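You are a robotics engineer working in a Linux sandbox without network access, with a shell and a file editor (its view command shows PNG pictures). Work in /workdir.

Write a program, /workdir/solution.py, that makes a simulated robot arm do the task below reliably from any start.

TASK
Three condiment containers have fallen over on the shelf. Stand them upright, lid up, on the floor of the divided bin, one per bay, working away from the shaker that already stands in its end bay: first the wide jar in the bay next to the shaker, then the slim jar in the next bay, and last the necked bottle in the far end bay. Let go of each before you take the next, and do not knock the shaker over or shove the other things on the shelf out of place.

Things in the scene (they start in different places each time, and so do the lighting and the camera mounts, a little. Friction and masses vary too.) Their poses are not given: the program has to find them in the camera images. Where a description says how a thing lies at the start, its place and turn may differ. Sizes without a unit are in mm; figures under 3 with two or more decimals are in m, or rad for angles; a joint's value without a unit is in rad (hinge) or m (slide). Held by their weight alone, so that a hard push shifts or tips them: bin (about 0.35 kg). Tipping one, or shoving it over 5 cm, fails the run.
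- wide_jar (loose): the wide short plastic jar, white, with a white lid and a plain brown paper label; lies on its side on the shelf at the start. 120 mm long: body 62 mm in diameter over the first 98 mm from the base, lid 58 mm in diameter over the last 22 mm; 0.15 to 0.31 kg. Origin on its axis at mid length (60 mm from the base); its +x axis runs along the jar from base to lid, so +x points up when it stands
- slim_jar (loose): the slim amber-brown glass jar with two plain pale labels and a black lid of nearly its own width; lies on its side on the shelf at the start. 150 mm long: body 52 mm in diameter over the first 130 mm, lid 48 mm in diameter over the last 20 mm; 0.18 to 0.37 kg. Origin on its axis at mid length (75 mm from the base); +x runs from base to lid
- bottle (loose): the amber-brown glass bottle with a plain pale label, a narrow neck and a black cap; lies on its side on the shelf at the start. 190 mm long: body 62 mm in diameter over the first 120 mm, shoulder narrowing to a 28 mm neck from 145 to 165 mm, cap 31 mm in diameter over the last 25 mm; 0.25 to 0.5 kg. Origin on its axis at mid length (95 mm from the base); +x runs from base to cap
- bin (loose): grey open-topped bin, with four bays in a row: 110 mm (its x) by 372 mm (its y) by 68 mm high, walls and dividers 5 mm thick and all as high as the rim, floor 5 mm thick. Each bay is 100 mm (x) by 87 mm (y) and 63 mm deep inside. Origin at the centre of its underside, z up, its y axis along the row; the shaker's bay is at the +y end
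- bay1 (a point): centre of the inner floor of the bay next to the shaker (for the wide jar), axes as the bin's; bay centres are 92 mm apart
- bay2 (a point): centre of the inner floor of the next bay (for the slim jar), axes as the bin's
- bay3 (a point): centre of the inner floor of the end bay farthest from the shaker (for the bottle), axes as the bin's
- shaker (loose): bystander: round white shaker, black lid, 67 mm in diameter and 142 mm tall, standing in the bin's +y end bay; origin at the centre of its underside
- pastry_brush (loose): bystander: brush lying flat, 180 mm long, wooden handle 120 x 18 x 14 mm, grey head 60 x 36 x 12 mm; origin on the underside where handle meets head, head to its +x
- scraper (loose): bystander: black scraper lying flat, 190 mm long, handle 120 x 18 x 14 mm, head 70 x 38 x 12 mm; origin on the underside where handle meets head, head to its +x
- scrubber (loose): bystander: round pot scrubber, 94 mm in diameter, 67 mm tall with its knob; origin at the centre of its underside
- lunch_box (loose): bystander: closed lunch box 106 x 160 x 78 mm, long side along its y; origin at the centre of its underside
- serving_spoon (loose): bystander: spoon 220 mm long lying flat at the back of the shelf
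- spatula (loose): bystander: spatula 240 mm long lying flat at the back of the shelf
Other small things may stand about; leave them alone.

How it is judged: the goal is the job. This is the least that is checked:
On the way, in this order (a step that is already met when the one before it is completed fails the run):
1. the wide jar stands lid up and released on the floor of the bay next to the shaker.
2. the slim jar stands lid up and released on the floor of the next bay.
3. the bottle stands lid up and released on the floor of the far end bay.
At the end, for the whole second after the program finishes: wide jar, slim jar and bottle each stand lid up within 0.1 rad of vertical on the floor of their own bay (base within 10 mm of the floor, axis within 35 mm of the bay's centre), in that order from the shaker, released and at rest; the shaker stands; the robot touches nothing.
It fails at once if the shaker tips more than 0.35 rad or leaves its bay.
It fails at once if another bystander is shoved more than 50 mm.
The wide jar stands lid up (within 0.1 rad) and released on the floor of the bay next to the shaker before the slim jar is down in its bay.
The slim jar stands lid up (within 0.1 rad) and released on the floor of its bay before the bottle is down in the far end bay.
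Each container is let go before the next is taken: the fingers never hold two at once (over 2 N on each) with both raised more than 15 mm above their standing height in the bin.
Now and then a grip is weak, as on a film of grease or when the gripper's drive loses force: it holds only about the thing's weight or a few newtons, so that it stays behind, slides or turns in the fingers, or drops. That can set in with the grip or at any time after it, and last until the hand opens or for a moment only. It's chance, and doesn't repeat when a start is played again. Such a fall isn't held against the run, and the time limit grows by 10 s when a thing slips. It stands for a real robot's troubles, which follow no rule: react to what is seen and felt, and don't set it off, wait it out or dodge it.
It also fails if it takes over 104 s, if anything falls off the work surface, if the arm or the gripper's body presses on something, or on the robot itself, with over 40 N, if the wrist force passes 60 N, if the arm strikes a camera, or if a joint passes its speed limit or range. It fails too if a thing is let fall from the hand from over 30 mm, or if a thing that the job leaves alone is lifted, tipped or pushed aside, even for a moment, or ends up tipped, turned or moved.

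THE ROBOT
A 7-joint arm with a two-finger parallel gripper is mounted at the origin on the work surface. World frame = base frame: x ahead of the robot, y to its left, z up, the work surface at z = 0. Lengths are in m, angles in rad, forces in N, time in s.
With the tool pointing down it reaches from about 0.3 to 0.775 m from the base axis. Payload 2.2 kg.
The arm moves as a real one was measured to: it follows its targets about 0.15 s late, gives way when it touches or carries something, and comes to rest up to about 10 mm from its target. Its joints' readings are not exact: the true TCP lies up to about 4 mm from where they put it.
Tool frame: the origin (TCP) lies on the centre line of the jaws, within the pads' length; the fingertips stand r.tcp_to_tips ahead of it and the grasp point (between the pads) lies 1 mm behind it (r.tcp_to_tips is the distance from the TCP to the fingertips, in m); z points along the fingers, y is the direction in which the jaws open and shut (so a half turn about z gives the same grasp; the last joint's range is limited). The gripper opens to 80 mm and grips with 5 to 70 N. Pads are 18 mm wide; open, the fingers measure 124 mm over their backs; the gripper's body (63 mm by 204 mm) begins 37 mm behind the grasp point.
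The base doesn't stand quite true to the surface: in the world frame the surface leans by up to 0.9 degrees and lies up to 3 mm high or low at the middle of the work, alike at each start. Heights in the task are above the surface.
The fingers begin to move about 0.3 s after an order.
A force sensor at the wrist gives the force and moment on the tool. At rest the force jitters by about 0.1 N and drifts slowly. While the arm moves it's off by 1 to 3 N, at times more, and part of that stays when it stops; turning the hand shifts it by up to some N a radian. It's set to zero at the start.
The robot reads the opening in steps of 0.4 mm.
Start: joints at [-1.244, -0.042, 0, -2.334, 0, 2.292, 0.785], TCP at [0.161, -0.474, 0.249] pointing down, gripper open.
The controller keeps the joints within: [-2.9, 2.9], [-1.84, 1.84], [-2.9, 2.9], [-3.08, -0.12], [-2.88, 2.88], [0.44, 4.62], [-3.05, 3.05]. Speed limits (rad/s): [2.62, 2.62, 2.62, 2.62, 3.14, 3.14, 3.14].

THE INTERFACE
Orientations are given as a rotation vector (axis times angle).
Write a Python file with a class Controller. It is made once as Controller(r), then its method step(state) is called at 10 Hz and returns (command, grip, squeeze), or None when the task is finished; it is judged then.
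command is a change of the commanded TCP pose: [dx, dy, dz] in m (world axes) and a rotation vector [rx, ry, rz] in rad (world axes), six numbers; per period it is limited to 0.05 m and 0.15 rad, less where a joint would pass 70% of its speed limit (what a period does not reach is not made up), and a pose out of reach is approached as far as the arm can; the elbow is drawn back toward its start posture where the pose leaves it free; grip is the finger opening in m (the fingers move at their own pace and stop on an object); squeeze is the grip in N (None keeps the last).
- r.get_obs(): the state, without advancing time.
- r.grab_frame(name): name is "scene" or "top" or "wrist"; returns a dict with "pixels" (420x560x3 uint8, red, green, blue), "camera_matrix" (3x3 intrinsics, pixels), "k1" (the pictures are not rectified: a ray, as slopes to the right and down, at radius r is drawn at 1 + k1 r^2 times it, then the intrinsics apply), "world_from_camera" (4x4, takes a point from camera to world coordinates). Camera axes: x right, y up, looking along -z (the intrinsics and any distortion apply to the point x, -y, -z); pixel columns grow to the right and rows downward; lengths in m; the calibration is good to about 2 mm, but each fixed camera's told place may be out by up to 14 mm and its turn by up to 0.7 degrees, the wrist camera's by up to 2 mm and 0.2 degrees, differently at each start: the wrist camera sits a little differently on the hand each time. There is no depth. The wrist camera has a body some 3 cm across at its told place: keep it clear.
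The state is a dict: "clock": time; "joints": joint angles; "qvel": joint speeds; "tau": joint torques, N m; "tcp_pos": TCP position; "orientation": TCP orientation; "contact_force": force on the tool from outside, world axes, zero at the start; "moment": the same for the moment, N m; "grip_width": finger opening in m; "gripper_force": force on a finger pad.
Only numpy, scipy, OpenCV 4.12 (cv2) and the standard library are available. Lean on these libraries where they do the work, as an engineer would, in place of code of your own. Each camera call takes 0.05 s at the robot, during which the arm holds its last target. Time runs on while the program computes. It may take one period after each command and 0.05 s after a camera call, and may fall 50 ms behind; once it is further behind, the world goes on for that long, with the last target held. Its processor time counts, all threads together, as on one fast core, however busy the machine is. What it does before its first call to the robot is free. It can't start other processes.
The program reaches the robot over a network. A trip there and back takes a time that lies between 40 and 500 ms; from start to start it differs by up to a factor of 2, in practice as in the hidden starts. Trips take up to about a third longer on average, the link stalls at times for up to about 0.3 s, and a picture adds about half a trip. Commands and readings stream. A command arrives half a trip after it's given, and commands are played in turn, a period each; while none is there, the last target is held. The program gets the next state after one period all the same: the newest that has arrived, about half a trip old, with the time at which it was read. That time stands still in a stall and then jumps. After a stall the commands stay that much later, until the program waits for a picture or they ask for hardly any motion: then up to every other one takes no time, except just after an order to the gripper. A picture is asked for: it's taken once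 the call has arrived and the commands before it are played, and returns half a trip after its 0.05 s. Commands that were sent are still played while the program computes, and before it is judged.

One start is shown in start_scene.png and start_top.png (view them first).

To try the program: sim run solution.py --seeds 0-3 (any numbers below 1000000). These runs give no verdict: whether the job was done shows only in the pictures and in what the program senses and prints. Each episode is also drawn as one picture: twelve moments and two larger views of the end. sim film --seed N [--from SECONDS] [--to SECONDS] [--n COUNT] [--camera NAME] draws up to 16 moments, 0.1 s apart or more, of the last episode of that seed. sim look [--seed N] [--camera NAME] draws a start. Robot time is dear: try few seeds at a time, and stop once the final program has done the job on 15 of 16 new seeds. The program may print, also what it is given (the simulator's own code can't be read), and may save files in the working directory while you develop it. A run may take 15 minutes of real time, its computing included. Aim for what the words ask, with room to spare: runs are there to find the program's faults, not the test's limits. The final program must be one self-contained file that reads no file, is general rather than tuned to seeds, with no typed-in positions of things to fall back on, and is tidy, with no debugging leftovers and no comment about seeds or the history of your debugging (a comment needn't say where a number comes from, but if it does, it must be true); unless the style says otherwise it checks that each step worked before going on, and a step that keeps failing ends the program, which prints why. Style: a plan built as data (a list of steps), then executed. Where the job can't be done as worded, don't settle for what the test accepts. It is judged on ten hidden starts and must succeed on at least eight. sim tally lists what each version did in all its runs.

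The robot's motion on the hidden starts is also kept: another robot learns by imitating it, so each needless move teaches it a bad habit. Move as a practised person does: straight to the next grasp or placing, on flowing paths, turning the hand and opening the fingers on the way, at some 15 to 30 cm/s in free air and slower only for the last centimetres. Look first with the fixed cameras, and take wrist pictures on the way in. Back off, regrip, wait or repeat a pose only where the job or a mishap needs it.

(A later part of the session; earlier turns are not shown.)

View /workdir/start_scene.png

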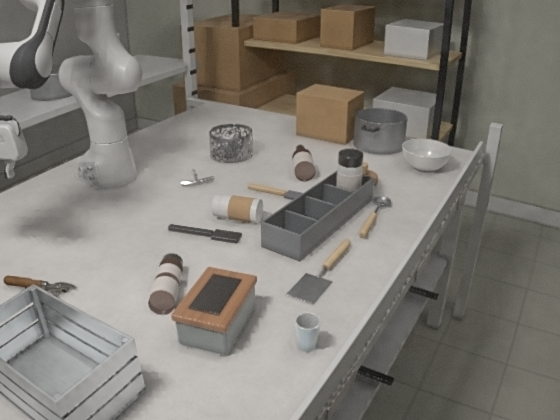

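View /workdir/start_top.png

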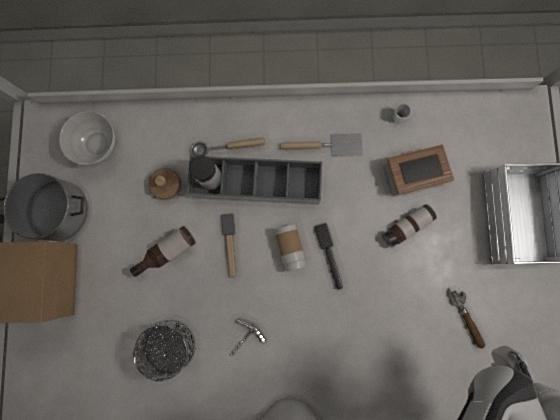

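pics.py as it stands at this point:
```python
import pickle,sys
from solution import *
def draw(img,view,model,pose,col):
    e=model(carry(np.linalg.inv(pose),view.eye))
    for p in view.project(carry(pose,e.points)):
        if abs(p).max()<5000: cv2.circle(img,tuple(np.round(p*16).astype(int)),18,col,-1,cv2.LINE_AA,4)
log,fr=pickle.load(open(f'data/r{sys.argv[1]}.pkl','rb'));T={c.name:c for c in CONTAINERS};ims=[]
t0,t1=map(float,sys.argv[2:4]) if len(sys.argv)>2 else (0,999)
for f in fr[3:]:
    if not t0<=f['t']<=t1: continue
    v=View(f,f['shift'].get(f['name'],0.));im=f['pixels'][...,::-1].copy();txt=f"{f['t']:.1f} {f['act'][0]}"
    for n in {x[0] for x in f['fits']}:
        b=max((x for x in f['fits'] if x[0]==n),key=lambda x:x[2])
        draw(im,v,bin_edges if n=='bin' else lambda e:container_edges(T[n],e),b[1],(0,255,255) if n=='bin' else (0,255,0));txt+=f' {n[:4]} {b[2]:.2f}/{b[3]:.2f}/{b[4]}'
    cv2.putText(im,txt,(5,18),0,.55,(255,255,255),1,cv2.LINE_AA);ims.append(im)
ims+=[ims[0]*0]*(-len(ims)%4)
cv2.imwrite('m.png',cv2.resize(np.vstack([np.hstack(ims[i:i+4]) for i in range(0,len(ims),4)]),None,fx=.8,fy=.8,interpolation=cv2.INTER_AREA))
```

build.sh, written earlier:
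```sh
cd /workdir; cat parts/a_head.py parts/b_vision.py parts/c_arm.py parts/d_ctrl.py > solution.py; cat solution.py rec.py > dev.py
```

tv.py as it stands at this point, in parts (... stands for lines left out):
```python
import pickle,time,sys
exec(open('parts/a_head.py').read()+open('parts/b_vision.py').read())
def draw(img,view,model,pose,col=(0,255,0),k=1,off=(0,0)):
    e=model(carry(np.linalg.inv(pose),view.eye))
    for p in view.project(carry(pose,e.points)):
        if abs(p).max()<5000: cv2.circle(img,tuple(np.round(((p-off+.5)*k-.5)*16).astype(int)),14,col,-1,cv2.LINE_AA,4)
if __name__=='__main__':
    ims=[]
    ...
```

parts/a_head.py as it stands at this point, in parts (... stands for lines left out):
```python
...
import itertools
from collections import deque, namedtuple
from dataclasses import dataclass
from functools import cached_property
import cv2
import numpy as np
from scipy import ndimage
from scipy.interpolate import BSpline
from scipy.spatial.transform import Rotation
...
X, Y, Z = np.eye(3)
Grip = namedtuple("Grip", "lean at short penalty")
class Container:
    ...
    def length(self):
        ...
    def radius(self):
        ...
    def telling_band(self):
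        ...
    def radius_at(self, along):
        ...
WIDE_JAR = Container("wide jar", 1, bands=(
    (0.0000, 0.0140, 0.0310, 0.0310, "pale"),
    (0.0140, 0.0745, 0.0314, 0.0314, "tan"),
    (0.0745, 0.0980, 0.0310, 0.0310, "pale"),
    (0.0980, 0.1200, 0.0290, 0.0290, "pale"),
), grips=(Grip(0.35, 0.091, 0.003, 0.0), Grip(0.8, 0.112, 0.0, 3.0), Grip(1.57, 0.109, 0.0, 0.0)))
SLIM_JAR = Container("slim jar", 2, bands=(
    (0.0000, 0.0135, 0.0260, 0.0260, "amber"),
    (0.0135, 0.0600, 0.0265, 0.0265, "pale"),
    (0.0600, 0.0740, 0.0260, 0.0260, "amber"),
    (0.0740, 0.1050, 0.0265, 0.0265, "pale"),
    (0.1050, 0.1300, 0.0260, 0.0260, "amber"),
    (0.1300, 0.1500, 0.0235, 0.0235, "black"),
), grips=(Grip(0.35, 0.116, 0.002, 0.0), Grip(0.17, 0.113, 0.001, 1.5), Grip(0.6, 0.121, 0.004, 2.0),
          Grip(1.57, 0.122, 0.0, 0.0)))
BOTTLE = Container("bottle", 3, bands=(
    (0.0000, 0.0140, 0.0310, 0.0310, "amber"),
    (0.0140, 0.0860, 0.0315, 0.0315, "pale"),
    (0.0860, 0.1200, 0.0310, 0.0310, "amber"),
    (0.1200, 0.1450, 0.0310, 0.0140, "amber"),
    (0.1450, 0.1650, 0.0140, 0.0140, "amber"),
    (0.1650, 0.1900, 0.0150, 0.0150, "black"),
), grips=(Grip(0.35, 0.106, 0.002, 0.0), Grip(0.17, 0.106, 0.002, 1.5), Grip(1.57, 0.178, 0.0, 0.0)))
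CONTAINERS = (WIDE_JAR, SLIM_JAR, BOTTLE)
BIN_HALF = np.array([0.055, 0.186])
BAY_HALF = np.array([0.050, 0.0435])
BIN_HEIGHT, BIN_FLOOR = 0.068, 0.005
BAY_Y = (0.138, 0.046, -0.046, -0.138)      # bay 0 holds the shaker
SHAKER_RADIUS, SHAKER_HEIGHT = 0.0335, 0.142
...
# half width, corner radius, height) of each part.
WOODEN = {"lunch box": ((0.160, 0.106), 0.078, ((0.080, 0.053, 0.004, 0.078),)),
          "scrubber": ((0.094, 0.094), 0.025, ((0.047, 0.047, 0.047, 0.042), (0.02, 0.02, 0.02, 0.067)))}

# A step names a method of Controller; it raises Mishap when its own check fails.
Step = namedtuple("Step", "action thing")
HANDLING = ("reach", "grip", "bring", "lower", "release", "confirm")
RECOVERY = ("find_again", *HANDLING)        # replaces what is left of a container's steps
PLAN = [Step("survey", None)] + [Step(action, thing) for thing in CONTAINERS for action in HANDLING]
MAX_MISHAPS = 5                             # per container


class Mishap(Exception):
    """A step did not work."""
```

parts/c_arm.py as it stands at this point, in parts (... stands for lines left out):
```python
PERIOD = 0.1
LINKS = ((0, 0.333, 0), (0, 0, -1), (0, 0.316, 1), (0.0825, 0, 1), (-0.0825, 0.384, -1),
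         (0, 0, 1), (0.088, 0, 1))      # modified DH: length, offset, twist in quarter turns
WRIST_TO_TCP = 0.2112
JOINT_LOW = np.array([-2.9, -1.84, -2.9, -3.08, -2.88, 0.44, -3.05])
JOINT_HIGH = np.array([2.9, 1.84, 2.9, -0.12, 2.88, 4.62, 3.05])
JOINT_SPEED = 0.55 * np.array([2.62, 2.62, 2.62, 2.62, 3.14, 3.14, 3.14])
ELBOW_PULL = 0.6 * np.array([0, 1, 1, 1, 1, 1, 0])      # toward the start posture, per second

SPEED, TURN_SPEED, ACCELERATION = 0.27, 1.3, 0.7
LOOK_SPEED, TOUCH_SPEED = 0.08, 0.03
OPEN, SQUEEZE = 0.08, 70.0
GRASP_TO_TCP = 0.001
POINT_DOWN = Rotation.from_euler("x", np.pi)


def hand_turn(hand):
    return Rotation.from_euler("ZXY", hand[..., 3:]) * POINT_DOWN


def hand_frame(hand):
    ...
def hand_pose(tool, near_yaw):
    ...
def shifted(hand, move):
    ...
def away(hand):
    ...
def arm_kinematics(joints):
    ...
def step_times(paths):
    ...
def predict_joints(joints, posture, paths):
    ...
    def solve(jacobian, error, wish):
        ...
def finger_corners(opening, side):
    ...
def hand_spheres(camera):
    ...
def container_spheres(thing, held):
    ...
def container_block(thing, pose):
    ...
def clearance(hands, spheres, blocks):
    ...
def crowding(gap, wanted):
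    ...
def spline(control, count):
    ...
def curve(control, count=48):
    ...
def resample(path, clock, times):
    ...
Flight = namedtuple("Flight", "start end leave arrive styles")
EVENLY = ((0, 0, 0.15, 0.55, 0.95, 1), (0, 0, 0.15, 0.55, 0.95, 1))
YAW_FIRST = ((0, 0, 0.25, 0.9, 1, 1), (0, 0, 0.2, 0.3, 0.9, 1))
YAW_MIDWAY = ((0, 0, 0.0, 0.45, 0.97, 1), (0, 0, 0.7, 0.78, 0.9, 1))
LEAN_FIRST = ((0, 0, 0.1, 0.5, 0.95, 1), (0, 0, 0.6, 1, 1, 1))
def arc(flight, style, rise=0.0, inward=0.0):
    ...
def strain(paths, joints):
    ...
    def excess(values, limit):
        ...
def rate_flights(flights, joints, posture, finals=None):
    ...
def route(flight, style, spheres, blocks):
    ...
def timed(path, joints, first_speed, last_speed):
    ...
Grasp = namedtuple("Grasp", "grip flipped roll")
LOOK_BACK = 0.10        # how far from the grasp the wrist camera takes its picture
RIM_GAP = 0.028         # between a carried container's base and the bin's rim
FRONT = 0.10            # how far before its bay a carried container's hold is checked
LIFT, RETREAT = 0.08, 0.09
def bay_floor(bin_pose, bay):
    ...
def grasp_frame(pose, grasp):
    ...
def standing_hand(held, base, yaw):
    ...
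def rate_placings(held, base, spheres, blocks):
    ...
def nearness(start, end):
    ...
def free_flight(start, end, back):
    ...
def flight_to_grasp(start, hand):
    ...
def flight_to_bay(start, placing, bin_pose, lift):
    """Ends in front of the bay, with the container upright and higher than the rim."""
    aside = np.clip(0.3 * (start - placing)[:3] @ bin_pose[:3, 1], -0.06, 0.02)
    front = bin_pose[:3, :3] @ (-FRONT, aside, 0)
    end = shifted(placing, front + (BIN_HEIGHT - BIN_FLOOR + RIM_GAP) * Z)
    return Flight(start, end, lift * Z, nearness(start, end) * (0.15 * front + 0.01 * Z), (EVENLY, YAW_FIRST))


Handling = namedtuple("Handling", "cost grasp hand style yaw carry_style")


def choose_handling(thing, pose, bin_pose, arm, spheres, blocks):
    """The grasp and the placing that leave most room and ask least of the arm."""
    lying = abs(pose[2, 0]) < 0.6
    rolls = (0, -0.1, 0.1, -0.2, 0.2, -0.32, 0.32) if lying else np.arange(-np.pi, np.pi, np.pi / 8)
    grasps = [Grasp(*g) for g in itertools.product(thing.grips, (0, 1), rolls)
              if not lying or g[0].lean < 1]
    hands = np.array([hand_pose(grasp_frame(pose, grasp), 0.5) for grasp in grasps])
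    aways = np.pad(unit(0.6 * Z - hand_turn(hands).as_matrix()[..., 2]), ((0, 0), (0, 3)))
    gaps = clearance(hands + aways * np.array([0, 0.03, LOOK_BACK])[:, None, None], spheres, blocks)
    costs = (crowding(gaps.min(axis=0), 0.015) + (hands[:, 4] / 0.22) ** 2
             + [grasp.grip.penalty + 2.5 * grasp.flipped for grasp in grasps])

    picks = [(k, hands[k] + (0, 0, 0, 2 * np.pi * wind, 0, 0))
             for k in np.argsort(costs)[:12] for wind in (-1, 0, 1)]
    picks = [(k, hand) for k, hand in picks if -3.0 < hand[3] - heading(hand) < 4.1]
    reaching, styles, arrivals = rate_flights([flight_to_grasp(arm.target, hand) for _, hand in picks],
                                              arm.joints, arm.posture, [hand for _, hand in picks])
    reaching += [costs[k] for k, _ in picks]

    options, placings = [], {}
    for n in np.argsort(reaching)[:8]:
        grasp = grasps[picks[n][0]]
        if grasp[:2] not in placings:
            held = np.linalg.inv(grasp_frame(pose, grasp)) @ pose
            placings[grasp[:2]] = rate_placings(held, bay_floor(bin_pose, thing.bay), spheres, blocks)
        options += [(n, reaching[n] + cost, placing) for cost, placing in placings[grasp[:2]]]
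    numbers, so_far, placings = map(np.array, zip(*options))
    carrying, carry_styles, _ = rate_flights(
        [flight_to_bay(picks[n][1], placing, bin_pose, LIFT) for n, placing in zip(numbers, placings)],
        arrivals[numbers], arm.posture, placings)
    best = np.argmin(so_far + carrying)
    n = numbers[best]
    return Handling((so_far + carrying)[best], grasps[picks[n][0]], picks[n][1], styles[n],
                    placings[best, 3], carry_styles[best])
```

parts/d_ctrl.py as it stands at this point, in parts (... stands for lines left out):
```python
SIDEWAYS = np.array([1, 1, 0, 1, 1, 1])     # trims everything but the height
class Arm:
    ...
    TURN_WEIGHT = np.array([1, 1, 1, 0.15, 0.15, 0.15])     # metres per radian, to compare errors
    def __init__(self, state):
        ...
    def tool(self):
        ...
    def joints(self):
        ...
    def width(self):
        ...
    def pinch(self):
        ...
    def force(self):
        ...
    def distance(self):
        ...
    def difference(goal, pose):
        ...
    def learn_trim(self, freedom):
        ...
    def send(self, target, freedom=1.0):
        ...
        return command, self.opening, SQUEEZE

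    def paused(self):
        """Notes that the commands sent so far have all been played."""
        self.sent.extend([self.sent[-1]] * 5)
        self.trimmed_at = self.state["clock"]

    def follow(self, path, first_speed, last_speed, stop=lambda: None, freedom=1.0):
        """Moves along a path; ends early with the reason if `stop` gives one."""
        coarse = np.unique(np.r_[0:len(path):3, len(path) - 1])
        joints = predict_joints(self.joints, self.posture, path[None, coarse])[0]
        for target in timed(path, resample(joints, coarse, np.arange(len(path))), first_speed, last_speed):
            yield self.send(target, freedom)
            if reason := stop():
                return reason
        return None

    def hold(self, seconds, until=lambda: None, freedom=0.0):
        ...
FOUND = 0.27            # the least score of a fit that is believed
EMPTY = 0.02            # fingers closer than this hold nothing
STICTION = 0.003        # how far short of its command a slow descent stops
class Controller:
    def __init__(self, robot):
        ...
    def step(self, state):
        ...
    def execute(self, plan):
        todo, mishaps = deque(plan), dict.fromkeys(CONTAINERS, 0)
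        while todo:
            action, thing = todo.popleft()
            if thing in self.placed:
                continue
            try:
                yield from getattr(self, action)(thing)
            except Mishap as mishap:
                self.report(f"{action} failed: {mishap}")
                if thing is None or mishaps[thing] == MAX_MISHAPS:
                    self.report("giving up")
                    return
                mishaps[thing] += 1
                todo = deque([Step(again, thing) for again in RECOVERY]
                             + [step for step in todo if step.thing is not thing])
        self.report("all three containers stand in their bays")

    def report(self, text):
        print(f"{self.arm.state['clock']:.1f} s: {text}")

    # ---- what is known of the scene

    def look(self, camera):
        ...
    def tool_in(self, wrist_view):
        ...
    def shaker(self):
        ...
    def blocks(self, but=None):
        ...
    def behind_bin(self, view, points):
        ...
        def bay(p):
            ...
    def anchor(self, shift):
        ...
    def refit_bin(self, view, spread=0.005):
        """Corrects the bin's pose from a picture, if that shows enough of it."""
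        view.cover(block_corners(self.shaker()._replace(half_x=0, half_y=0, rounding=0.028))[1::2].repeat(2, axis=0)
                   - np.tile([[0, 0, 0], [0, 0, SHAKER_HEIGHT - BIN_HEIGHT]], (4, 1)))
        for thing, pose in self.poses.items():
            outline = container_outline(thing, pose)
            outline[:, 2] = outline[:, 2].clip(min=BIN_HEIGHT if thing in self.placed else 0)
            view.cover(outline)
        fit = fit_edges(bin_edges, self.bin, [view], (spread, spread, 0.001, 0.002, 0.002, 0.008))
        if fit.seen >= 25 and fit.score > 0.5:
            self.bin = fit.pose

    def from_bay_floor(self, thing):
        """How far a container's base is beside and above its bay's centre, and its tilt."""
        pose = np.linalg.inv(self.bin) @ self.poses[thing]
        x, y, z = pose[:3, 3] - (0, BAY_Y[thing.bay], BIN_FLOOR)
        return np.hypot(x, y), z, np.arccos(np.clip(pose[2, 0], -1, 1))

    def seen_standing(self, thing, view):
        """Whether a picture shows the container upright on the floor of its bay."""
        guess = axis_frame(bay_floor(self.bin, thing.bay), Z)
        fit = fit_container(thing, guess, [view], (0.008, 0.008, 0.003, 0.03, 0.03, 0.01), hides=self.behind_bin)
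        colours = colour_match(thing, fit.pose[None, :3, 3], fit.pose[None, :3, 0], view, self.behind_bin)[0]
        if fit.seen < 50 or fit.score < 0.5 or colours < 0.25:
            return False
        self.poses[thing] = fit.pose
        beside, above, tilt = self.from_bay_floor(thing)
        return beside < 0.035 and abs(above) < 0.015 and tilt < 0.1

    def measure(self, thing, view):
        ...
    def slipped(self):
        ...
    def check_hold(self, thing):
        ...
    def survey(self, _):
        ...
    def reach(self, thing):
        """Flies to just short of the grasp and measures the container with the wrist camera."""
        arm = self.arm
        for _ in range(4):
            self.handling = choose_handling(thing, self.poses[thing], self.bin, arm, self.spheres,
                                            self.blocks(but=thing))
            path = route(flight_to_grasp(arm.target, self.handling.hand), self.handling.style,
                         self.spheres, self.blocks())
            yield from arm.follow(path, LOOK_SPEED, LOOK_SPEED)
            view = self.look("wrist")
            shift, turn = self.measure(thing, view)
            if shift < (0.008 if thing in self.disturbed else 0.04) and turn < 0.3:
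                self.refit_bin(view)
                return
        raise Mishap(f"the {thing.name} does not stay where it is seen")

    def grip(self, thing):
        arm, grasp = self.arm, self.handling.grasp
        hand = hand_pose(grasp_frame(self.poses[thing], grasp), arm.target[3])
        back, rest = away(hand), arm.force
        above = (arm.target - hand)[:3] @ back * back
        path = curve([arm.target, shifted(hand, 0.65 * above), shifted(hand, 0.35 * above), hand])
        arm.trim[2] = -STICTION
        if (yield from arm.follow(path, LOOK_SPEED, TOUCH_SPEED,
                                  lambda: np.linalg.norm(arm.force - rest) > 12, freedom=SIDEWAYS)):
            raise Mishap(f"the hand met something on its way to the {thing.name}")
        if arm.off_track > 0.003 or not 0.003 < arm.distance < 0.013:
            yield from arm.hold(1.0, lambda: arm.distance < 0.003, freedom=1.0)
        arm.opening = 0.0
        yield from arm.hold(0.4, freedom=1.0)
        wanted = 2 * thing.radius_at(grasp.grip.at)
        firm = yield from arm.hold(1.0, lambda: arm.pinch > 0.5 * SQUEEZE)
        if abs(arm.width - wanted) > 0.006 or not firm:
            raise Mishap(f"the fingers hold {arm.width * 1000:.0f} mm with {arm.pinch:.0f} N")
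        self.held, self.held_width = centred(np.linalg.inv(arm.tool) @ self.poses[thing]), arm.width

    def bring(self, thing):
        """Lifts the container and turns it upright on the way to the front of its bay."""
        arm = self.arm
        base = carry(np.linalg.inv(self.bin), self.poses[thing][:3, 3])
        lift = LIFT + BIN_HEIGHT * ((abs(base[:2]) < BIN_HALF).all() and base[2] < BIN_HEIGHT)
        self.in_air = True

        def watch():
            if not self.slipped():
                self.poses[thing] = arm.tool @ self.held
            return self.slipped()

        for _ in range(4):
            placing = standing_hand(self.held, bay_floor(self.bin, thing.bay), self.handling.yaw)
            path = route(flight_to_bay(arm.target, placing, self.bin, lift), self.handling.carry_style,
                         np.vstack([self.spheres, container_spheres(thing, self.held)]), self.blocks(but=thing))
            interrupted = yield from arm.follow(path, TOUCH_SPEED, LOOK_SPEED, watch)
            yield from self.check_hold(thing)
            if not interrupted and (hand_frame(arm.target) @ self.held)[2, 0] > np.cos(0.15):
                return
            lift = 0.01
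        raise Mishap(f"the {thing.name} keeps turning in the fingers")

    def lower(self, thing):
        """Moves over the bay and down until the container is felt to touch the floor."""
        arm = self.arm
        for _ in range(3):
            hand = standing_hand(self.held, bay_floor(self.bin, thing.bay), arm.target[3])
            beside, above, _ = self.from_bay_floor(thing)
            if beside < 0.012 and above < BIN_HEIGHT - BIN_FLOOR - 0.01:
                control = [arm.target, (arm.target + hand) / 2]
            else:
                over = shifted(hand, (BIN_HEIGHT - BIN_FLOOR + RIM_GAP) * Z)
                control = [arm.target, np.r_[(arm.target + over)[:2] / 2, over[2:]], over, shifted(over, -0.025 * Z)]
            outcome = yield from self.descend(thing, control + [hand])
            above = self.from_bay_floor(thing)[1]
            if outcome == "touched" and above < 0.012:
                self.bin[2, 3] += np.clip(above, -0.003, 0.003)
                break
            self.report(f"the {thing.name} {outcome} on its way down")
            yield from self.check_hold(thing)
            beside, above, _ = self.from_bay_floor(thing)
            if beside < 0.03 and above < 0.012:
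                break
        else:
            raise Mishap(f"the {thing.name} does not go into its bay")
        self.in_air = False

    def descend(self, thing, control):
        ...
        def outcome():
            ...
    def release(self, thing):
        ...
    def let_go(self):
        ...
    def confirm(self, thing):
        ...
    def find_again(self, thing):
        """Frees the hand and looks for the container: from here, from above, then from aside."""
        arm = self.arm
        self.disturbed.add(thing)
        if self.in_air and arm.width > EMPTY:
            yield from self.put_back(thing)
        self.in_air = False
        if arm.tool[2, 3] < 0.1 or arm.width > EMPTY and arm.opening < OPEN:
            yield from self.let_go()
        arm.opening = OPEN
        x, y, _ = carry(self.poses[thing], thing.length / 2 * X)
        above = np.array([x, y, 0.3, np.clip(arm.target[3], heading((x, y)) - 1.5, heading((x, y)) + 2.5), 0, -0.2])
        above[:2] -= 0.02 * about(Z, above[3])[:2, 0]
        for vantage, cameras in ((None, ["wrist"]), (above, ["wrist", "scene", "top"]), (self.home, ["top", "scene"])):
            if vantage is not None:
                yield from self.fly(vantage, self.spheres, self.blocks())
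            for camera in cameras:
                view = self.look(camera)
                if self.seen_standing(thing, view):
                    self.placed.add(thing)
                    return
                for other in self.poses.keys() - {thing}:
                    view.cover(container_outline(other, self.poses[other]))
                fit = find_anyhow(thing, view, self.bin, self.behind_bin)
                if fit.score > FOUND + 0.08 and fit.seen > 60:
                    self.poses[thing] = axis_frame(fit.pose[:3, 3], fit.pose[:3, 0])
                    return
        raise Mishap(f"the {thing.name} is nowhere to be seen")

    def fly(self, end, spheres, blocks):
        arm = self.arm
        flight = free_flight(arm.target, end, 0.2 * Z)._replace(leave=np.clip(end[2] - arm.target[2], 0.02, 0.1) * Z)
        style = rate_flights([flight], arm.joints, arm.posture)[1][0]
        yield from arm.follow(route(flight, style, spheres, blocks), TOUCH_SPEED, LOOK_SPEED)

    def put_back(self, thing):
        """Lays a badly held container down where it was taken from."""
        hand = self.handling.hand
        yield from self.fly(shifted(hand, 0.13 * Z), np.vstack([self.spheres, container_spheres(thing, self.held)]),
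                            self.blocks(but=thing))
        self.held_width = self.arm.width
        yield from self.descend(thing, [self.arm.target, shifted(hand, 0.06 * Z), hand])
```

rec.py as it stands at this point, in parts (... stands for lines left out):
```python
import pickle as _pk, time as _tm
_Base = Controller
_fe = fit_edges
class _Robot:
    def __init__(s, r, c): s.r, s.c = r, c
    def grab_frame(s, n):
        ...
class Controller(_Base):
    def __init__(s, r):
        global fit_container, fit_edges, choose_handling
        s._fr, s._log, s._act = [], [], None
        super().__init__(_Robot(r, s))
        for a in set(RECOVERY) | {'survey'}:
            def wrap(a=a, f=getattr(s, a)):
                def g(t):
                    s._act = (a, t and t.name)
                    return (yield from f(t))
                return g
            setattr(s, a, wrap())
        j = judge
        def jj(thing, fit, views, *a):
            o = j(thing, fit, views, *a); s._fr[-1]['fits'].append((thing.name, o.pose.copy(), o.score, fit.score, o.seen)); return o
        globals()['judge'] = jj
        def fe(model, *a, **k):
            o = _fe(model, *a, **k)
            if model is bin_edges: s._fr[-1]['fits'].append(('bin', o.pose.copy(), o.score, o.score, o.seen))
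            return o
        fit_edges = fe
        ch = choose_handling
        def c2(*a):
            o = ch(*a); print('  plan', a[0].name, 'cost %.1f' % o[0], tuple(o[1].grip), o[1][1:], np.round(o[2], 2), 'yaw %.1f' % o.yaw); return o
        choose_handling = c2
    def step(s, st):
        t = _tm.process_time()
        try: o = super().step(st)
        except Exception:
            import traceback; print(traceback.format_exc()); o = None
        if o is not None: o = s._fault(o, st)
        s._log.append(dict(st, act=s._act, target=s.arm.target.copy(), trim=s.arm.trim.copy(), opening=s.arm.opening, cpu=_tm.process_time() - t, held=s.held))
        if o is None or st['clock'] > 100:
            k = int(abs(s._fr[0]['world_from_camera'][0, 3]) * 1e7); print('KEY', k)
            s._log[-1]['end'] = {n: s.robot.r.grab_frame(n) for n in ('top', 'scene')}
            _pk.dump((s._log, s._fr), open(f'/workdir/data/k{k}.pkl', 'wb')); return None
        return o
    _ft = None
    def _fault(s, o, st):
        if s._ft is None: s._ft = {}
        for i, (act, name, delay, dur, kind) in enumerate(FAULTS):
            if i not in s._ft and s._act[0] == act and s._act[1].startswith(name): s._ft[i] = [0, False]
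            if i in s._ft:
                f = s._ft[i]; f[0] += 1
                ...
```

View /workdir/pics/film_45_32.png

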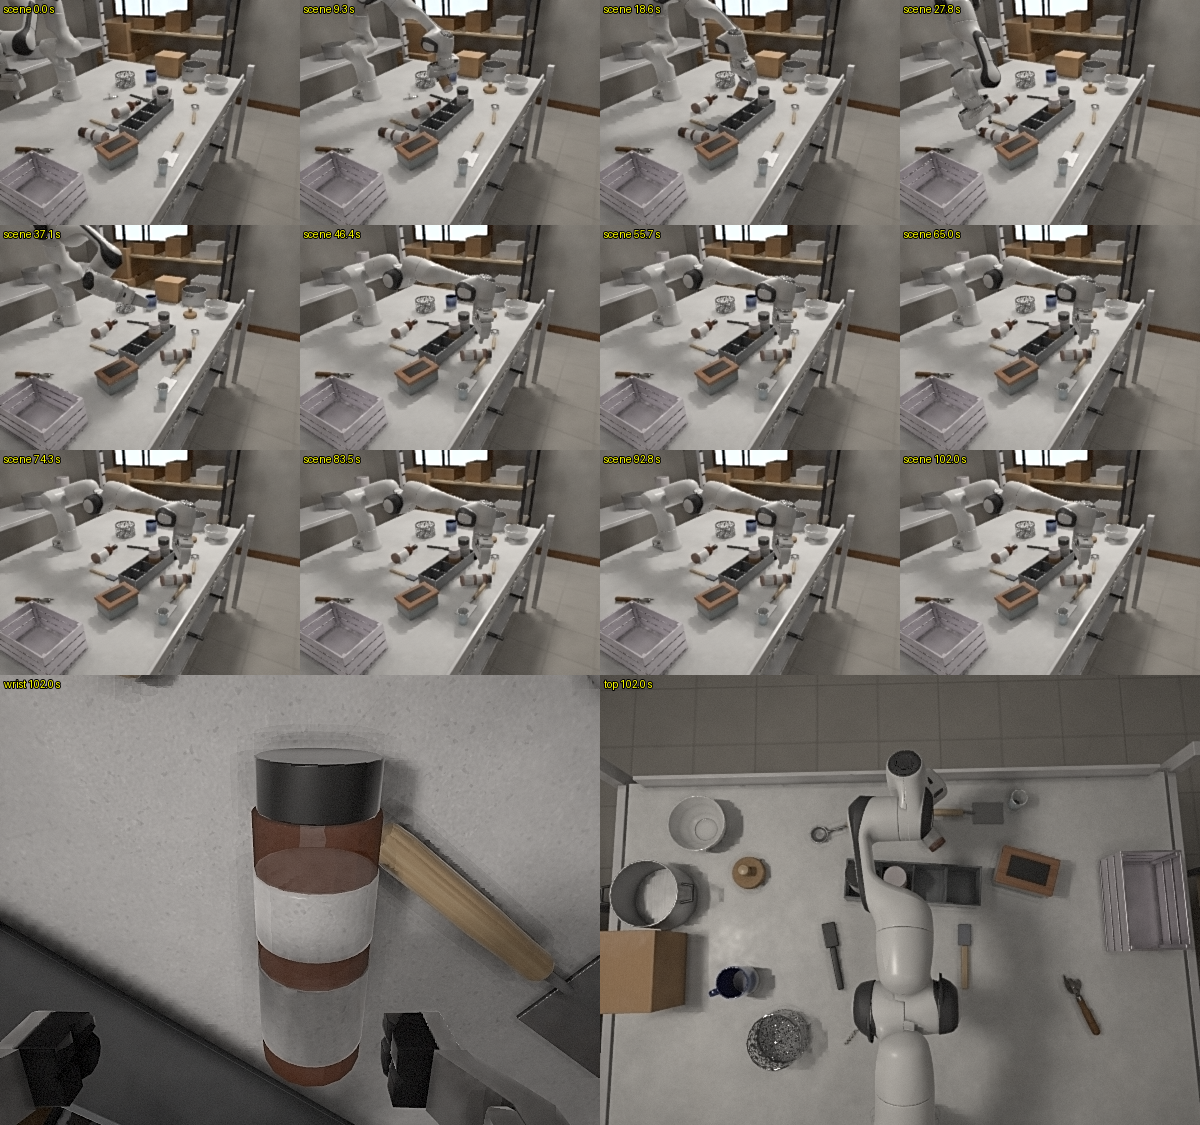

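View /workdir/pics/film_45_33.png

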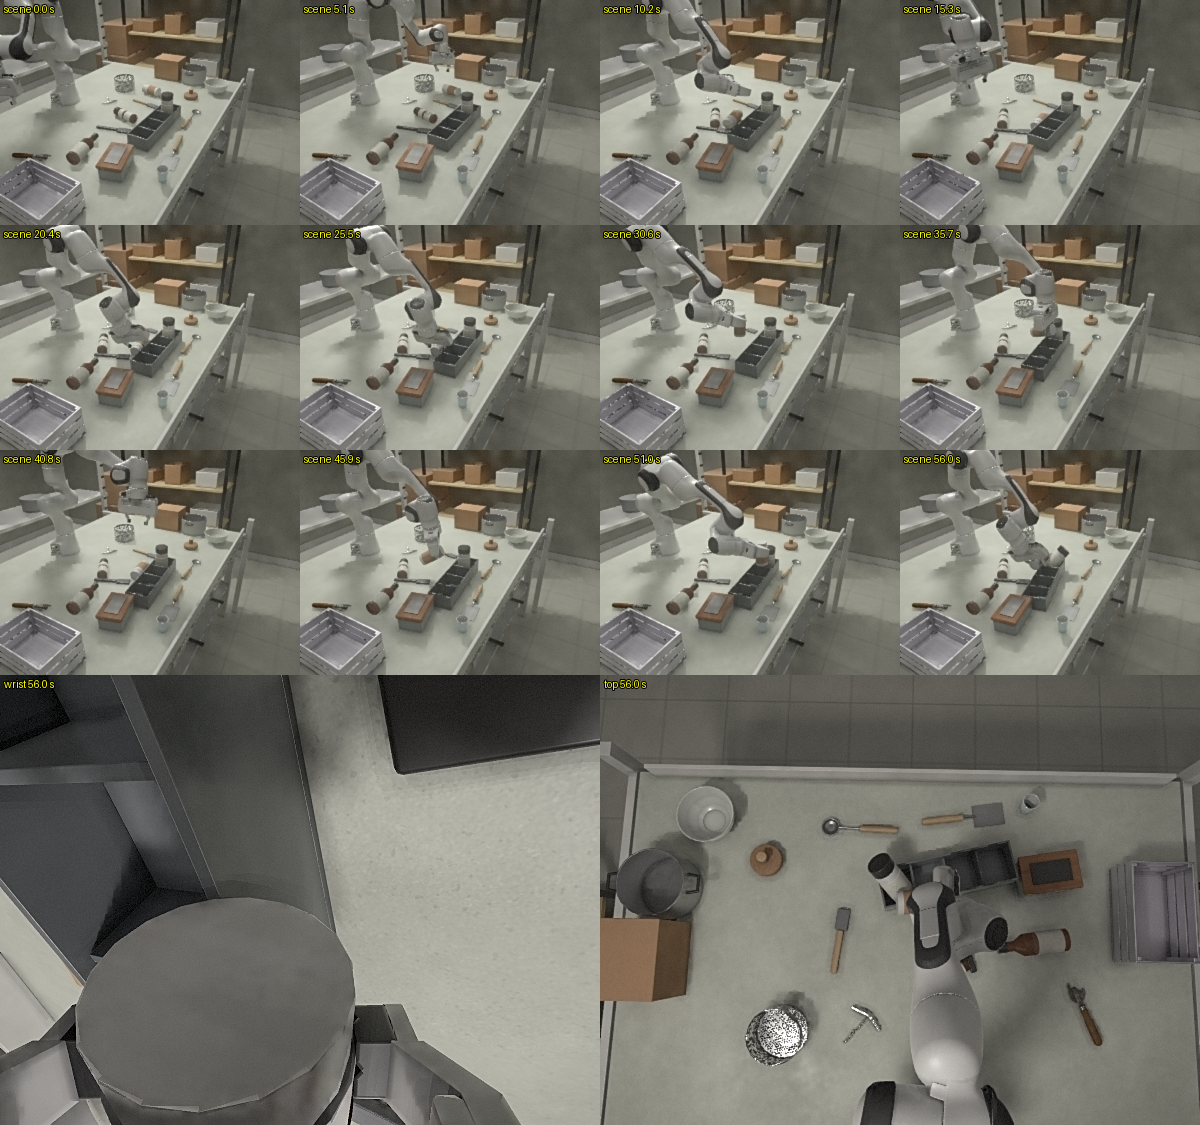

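```bash
cd /workdir && sim film --seed 33 --from 10 --to 34 --n 16 --camera top; sim film --seed 33 --from 17 --to 26 --n 12 --camera wrist; python3 pics.py 32 9 45
```

```text
picture: /workdir/pics/part_0_33.png
picture: /workdir/pics/part_1_33.png
```

View /workdir/pics/part_0_33.png

View /workdir/pics/part_1_33.png

View /workdir/m.png

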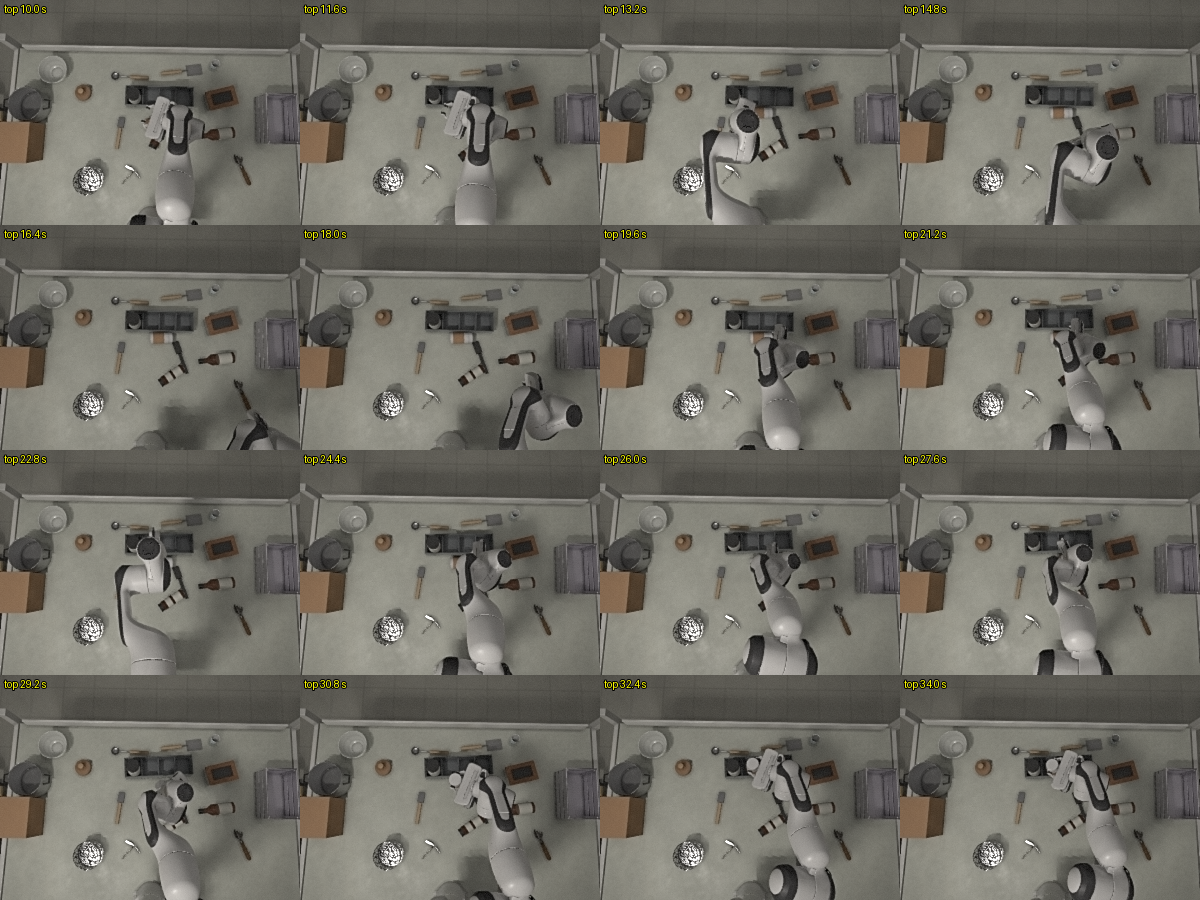

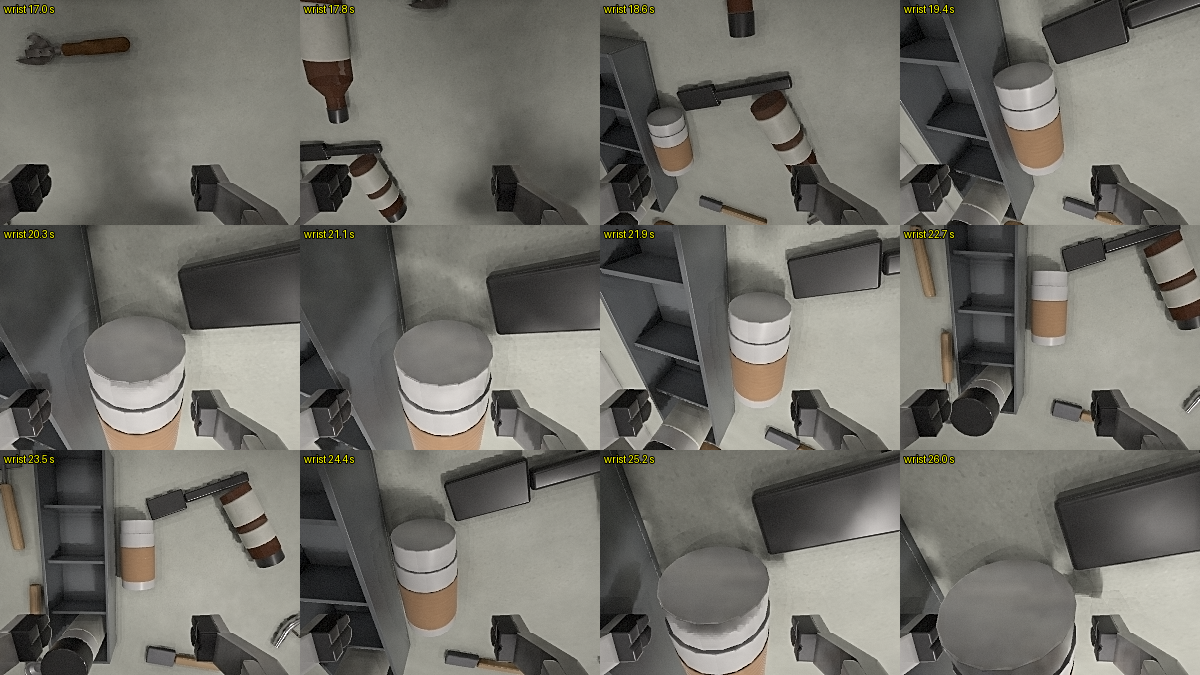

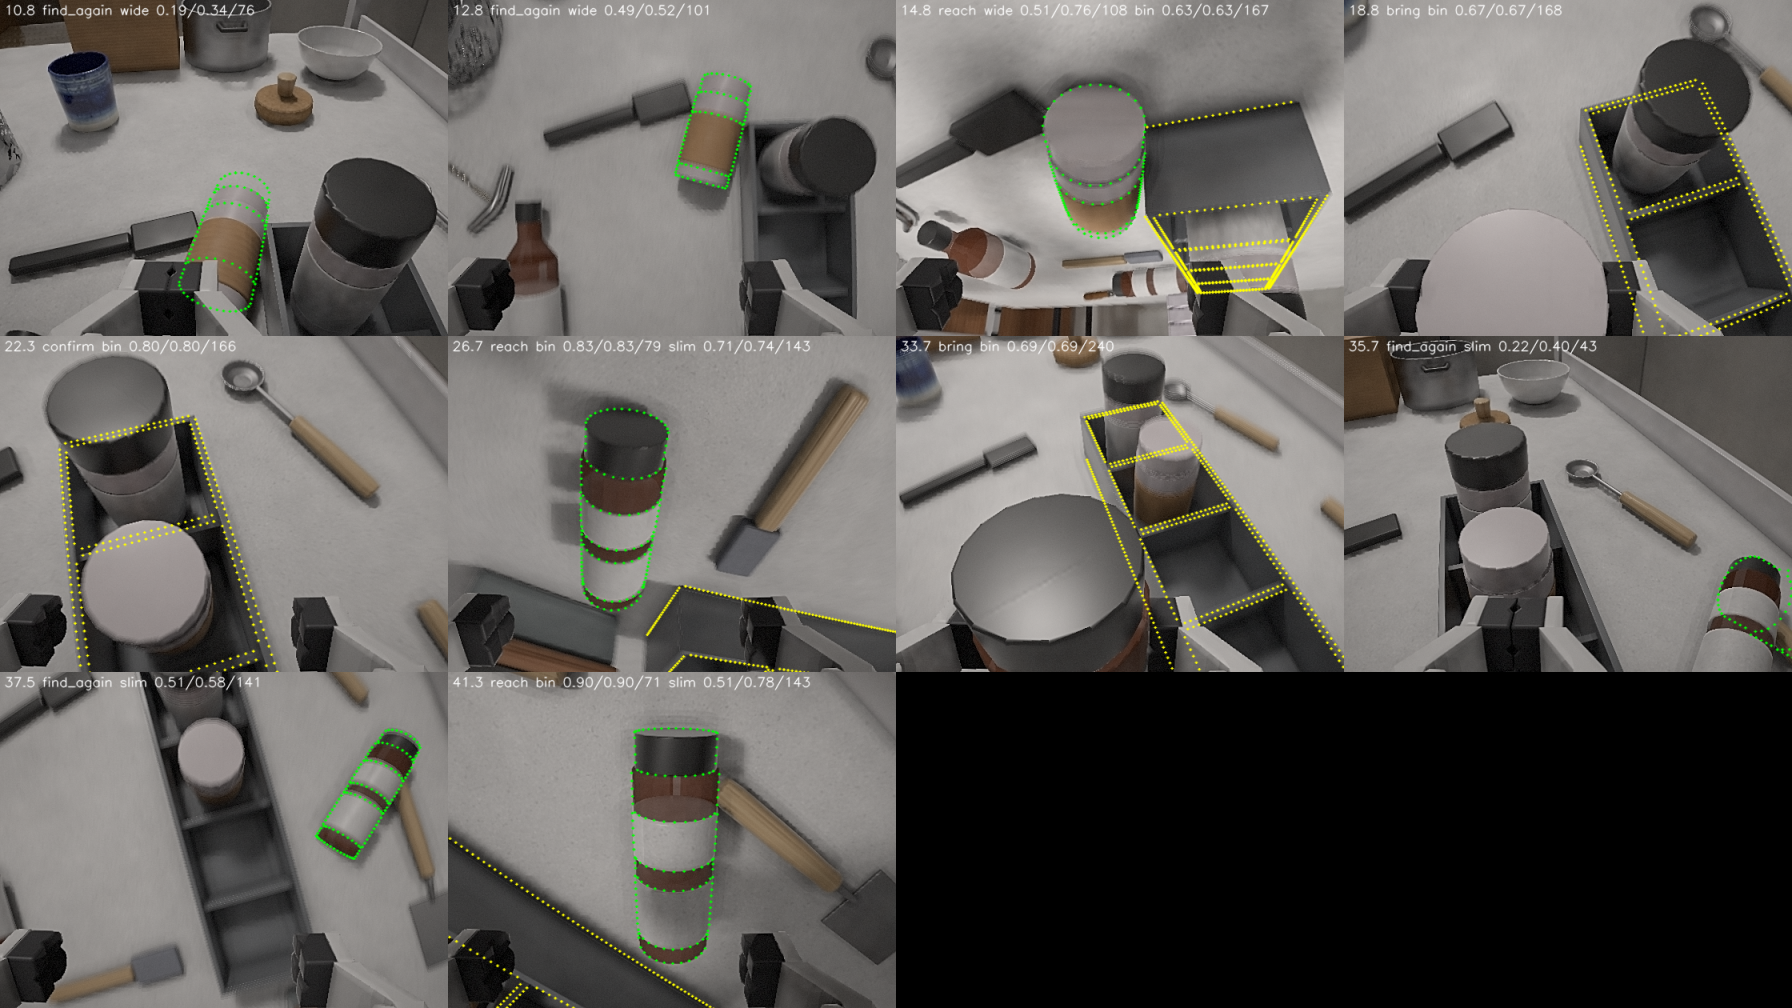

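```bash
cd /workdir && python3 - <<'E'
def sub(p,pairs):
    s=open(p).read()
    for a,b in pairs:
        assert s.count(a)==1,(p,a,s.count(a)); s=s.replace(a,b)
    open(p,'w').write(s)
sub('parts/a_head.py',[
('''RECOVERY = ("find_again", *HANDLING)        # replaces what is left of a container's steps
''',''),
('''    """A step did not work."""
''','''    """A step did not work. After the step `remedy`, if there is one, the handling starts anew."""

    def __init__(self, reason, remedy="find_again"):
        super().__init__(reason)
        self.remedy = remedy
''')])
sub('parts/c_arm.py',[
('"cost grasp hand style yaw carry_style"','"gap grasp hand style yaw carry_style"'),
('''    gaps = clearance(hands + aways * np.array([0, 0.03, LOOK_BACK])[:, None, None], spheres, blocks)
    costs = (crowding(gaps.min(axis=0), 0.015)''','''    approaches = hands + aways * np.array([0, 0.03, LOOK_BACK])[:, None, None]
    gaps = clearance(approaches, spheres, blocks).min(axis=0)
    costs = (crowding(gaps, 0.015)'''),
('''    n = numbers[best]
    return Handling((so_far + carrying)[best], grasps[picks[n][0]], picks[n][1], styles[n],
                    placings[best, 3], carry_styles[best])''','''    k, hand = picks[numbers[best]]
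    return Handling(gaps[k], grasps[k], hand, styles[numbers[best]], placings[best, 3], carry_styles[best])


def rolling_stroke(thing, pose, blocks):
    """Hand poses for rolling a lying container toward its freer side with the closed fingertips."""
    middle, side = carry(pose, 0.06 * X), unit(np.cross(Z, pose[:3, 0]))
    body = container_spheres(thing, POINT_DOWN_FRAME @ frame(pose[:3, :3], 0))[12:]
    tries = np.array([np.r_[pose[:3, 3] + sign * 0.02 * side + 0.01 * Z, 0, 0, 0] for sign in (1, -1)])
    side = side * (1, -1)[np.argmax(clearance(tries, body, blocks))]
    yaw = (heading(side) + 2.4) % (2 * np.pi) - 2.4
    touch = np.r_[middle - 0.008 * side + (thing.radius + TCP_TO_TIPS) * Z, yaw, 0, 0]
    return [shifted(touch, along * side + up * Z)
            for along, up in ((0, 0.05), (0, -0.007), (0.05, -0.007), (0.06, 0.03))]'''),
('''POINT_DOWN = Rotation.from_euler("x", np.pi)''','''POINT_DOWN = Rotation.from_euler("x", np.pi)'''),
('GRASP_TO_TCP = 0.001','GRASP_TO_TCP, TCP_TO_TIPS = 0.001, 0.008'),
('POINT_DOWN_FRAME @ frame(pose[:3, :3], 0))[12:]','frame(POINT_DOWN.as_matrix() @ pose[:3, :3], 0))[12:]'),
])
sub('parts/d_ctrl.py',[
('''    def follow(self, path, first_speed, last_speed, stop=lambda: None, freedom=1.0):
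        """Moves along a path; ends early with the reason if `stop` gives one."""''',
'''    def give_way(self):
        """Takes the target back to where the hand is, so that it stops pressing."""
        self.trim[:] = 0
        yield self.send(hand_pose(self.tool, self.target[3]), freedom=0.0)

    def follow(self, path, first_speed, last_speed, stop=lambda: None, freedom=1.0, force_limit=22.0):
        """Moves along a path; ends early with the reason if `stop` gives one."""'''),
('''        for target in timed(path, resample(joints, coarse, np.arange(len(path))), first_speed, last_speed):
            yield self.send(target, freedom)
''','''        targets = timed(path, resample(joints, coarse, np.arange(len(path))), first_speed, last_speed)
        if len(targets) * PERIOD > 12:
            raise Mishap("the place is out of the arm's reach", remedy=None)
        rest = self.force
        for target in targets:
            yield self.send(target, freedom)
            if np.linalg.norm(self.force - rest) > force_limit and np.linalg.norm(self.force) > force_limit:
                yield from self.give_way()
                raise Mishap("the hand met something on its way")
'''),
('''                if thing is None or mishaps[thing] == MAX_MISHAPS:''','''                if thing is None or mishap.remedy is None or mishaps[thing] == MAX_MISHAPS:'''),
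('''for again in RECOVERY]''','''for again in (mishap.remedy, *HANDLING)]'''),
('''        view.cover(block_corners(self.shaker()._replace(half_x=0, half_y=0, rounding=0.028))[1::2].repeat(2, axis=0)
                   - np.tile([[0, 0, 0], [0, 0, SHAKER_HEIGHT - BIN_HEIGHT]], (4, 1)))
''','''        shaker = block_corners(self.shaker()._replace(half_x=0, half_y=0, rounding=0.028))
        view.cover(np.maximum(shaker, (-np.inf, -np.inf, BIN_HEIGHT)))
'''),
('''        if fit.seen >= 25 and fit.score > 0.5:
''','''        if self.disturbed and fit.seen >= 60 and fit.score < 0.7:       # it may have been pushed
            wide = fit_edges(bin_edges, self.bin, [view], (0.015, 0.015, 0.001, 0.002, 0.002, 0.08))
            fit = wide if wide.score > fit.score + 0.1 else fit
        if fit.seen >= 25 and fit.score > 0.5:
'''),
('''            if shift < (0.008 if thing in self.disturbed else 0.04) and turn < 0.3:
                self.refit_bin(view)
                return
        raise Mishap(f"the {thing.name} does not stay where it is seen")
''','''            if shift < (0.008 if thing in self.disturbed else 0.04) and turn < 0.3:
                break
            self.disturbed.add(thing)
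        else:
            raise Mishap(f"the {thing.name} does not stay where it is seen")
        self.refit_bin(view)
        if thing in self.disturbed and self.handling.gap < -0.003 and abs(self.poses[thing][2, 0]) < 0.2:
            raise Mishap(f"there is no room for a finger beside the {thing.name}", remedy="roll_clear")
'''),
('''        back, rest = away(hand), arm.force
''','''        back = away(hand)
'''),
('''        if (yield from arm.follow(path, LOOK_SPEED, TOUCH_SPEED,
                                  lambda: np.linalg.norm(arm.force - rest) > 12, freedom=SIDEWAYS)):
            raise Mishap(f"the hand met something on its way to the {thing.name}")
''','''        yield from arm.follow(path, LOOK_SPEED, TOUCH_SPEED, freedom=SIDEWAYS, force_limit=12.0)
'''),
('''        base = carry(np.linalg.inv(self.bin), self.poses[thing][:3, 3])
        lift = LIFT + BIN_HEIGHT * ((abs(base[:2]) < BIN_HALF).all() and base[2] < BIN_HEIGHT)
        self.in_air = True
''','''        lift = LIFT + self.depth_in_bin(thing)
        self.in_air = True
'''),
('''    def seen_standing(self''','''    def depth_in_bin(self, thing):
        """How far a container must rise before it can move over the bin's rim."""
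        outline = carry(np.linalg.inv(self.bin), container_outline(thing, self.poses[thing]))
        inside = (abs(outline[:, :2]) < BIN_HALF).all(axis=1)
        return (BIN_HEIGHT - outline[inside, 2]).max(initial=0.0)

    def seen_standing(self'''),
('''            lift = 0.01
''','''            lift = 0.01 + self.depth_in_bin(thing)
'''),
('''            self.report(f"the {thing.name} {outcome} on its way down")
''','''            self.report(f"the {thing.name} {outcome} on its way down")
            self.disturbed.add(thing)
            yield from arm.give_way()
'''),
('''                view = self.look(camera)
                if self.seen_standing''','''                view = self.look(camera)
                if self.seen_standing'''),
('''    def fly(self, end, spheres, blocks):
        arm = self.arm
        flight = free_flight(arm.target, end, 0.2 * Z)._replace(leave=np.clip(end[2] - arm.target[2], 0.02, 0.1) * Z)
''','''    def roll_clear(self, thing):
        """Rolls a container that lies hard against something far enough away for a finger."""
        arm = self.arm
        above, pressed, rolled, clear = rolling_stroke(thing, self.poses[thing], self.blocks(but=thing))
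        arm.opening = 0.0
        yield from self.fly(above, self.spheres, self.blocks())
        arm.trim[2] = 0.0
        yield from arm.follow(np.linspace(above, pressed, 16), LOOK_SPEED, TOUCH_SPEED, freedom=SIDEWAYS)
        yield from arm.follow(curve([pressed, (pressed + rolled) / 2, rolled, clear]), TOUCH_SPEED, TOUCH_SPEED,
                              freedom=0.0)
        arm.opening = OPEN
        self.poses[thing][:3, 3] += (rolled - pressed)[:3] / 2

    def fly(self, end, spheres, blocks, lift=0.0):
        arm = self.arm
        lift = max(lift, np.clip(end[2] - arm.target[2], 0.02, 0.1))
        flight = free_flight(arm.target, end, 0.2 * Z)._replace(leave=lift * Z)
'''),
('''        yield from self.fly(shifted(hand, 0.13 * Z), np.vstack([self.spheres, container_spheres(thing, self.held)]),
                            self.blocks(but=thing))
''','''        spheres = np.vstack([self.spheres, container_spheres(thing, self.held)])
        yield from self.fly(shifted(hand, 0.15 * Z), spheres, self.blocks(but=thing),
                            lift=2 * self.depth_in_bin(thing) + 0.04)
'''),
])
sub('rec.py',[("set(RECOVERY) | {'survey'}","set(HANDLING) | {'survey','find_again','roll_clear'}"),
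("'cost %.1f' % o[0]","'gap %.1f' % (o[0]*1000)"),
("    _ft = None\n","""    def report(s, text):
        super().report(text)
        if 'failed' in text or 'way down' in text:
            k = int(abs(s._fr[0]['world_from_camera'][0, 3]) * 1e7)
            if not hasattr(s, '_k'): s._k = 1; print('KEY', k)
    _ft = None
"""),
("        if o is None or st['clock'] > 100:\n            k = int(abs(s._fr[0]['world_from_camera'][0, 3]) * 1e7); print('KEY', k)",
"        if o is None or st['clock'] > 100 or np.linalg.norm(st['contact_force']) > 35:\n            k = int(abs(s._fr[0]['world_from_camera'][0, 3]) * 1e7); print('KEY', k)")])
s=open('rec.py').read();a=s.index('    def report');b=s.index('    _ft = None');open('rec.py','w').write(s[:a]+s[b:])
E
grep -n "tcp_to_tips\|cost" tp.py parts/*.py | head -20; sh build.sh; cat tp.py
```

```text
tp.py:19:        if H.cost>5 or dq>3 or room<.2: print(s,th.name[:4],'%.1f'%H.cost,g.grip.lean,g.flipped,ST[H.style]+ST[H.carry_style],'roll %.2f'%g.roll,'yaw %.2f -> %.2f'%(h[3],p[3]),'gap',(1000*np.array([clearance(p1,c.spheres,c.blocks(None)).min(),clearance(h,c.spheres,bl),clearance(p2[8:],sp,bl).min(),clearance(p,c.spheres,bl)])).round(),'q5 %.1f q3 %.1f q6 %.1f'%(abs(J[:,4]).max(),abs(J[:,2]).max(),J[:,5].max()),'dq %.1f room %.2f'%(dq,room),'t %.3f'%t1)
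parts/c_arm.py:139:    """The cost of passing with less than the wanted gap."""
parts/c_arm.py:185:    """The cost of each track of joint angles: its travel, and nearing stops or awkward postures."""
parts/c_arm.py:200:    """Each flight's cost in its best style, that style, and the joint angles that it ends with.
parts/c_arm.py:211:    costs = strain(paths, tracks).reshape(-1, count) + 0.2 * (np.arange(count) > 0)
parts/c_arm.py:212:    best = costs.argmin(axis=1)
parts/c_arm.py:213:    return (costs.min(axis=1), [flights[0].styles[k] for k in best],
parts/c_arm.py:278:    """The few best hand poses for standing a container at `base`, as (cost, hand pose)."""
parts/c_arm.py:287:    costs = crowding(gaps, 0.018) + (stretch / 0.1) ** 2
parts/c_arm.py:288:    return [(costs[k], hands[k]) for k in np.argsort(costs)[:5]]
parts/c_arm.py:326:    costs = (crowding(gaps, 0.015) + (hands[:, 4] / 0.22) ** 2
parts/c_arm.py:330:             for k in np.argsort(costs)[:12] for wind in (-1, 0, 1)]
parts/c_arm.py:334:    reaching += [costs[k] for k, _ in picks]
parts/c_arm.py:342:        options += [(n, reaching[n] + cost, placing) for cost, placing in placings[grasp[:2]]]
import pickle,time,sys
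from solution import *
np.set_printoptions(precision=2,suppress=True,linewidth=200)
class R:
    def __init__(s,d): s.d=d
    def grab_frame(s,n): return s.d[n]
ST={EVENLY:'E',YAW_FIRST:'Y',YAW_MIDWAY:'M',LEAN_FIRST:'L'}
for s in range(24):
    d=pickle.load(open(f'data/s{s}.pkl','rb'));c=Controller(R(d));a=c.arm=Arm(d['obs']);list(c.survey(None))
    for th in CONTAINERS:
        t=time.process_time();bl=c.blocks(th);start=a.target
        H=choose_handling(th,c.poses[th],c.bin,a,c.spheres,bl);t1=time.process_time()-t;h=H.hand;g=H.grasp
        p1=route(flight_to_grasp(start,h),H.style,c.spheres,c.blocks(None))
        held=centred(np.linalg.inv(hand_frame(h))@c.poses[th]);sp=np.vstack([c.spheres,container_spheres(th,held)])
        fl=bay_floor(c.bin,th.bay);p=standing_hand(held,fl,H.yaw);p2=route(flight_to_bay(h,p,c.bin,LIFT),H.carry_style,sp,bl)
        nxt=shifted(p,RETREAT*away(p))
        path=np.vstack([p1,np.linspace(p1[-1],h,6),p2,np.linspace(p2[-1],p,8),np.linspace(p,nxt,5)]);J=predict_joints(a.joints,a.posture,path[None])[0]
        dq=(abs(np.diff(J,axis=0)).max(1)/(step_times(path)+.01)).max();room=np.minimum(J-JOINT_LOW,JOINT_HIGH-J).min()
        if H.cost>5 or dq>3 or room<.2: print(s,th.name[:4],'%.1f'%H.cost,g.grip.lean,g.flipped,ST[H.style]+ST[H.carry_style],'roll %.2f'%g.roll,'yaw %.2f -> %.2f'%(h[3],p[3]),'gap',(1000*np.array([clearance(p1,c.spheres,c.blocks(None)).min(),clearance(h,c.spheres,bl),clearance(p2[8:],sp,bl).min(),clearance(p,c.spheres,bl)])).round(),'q5 %.1f q3 %.1f q6 %.1f'%(abs(J[:,4]).max(),abs(J[:,2]).max(),J[:,5].max()),'dq %.1f room %.2f'%(dq,room),'t %.3f'%t1)
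        a.target=nxt;a.state=dict(a.state,joints=J[-1]);c.poses[th]=axis_frame(fl,Z)
```

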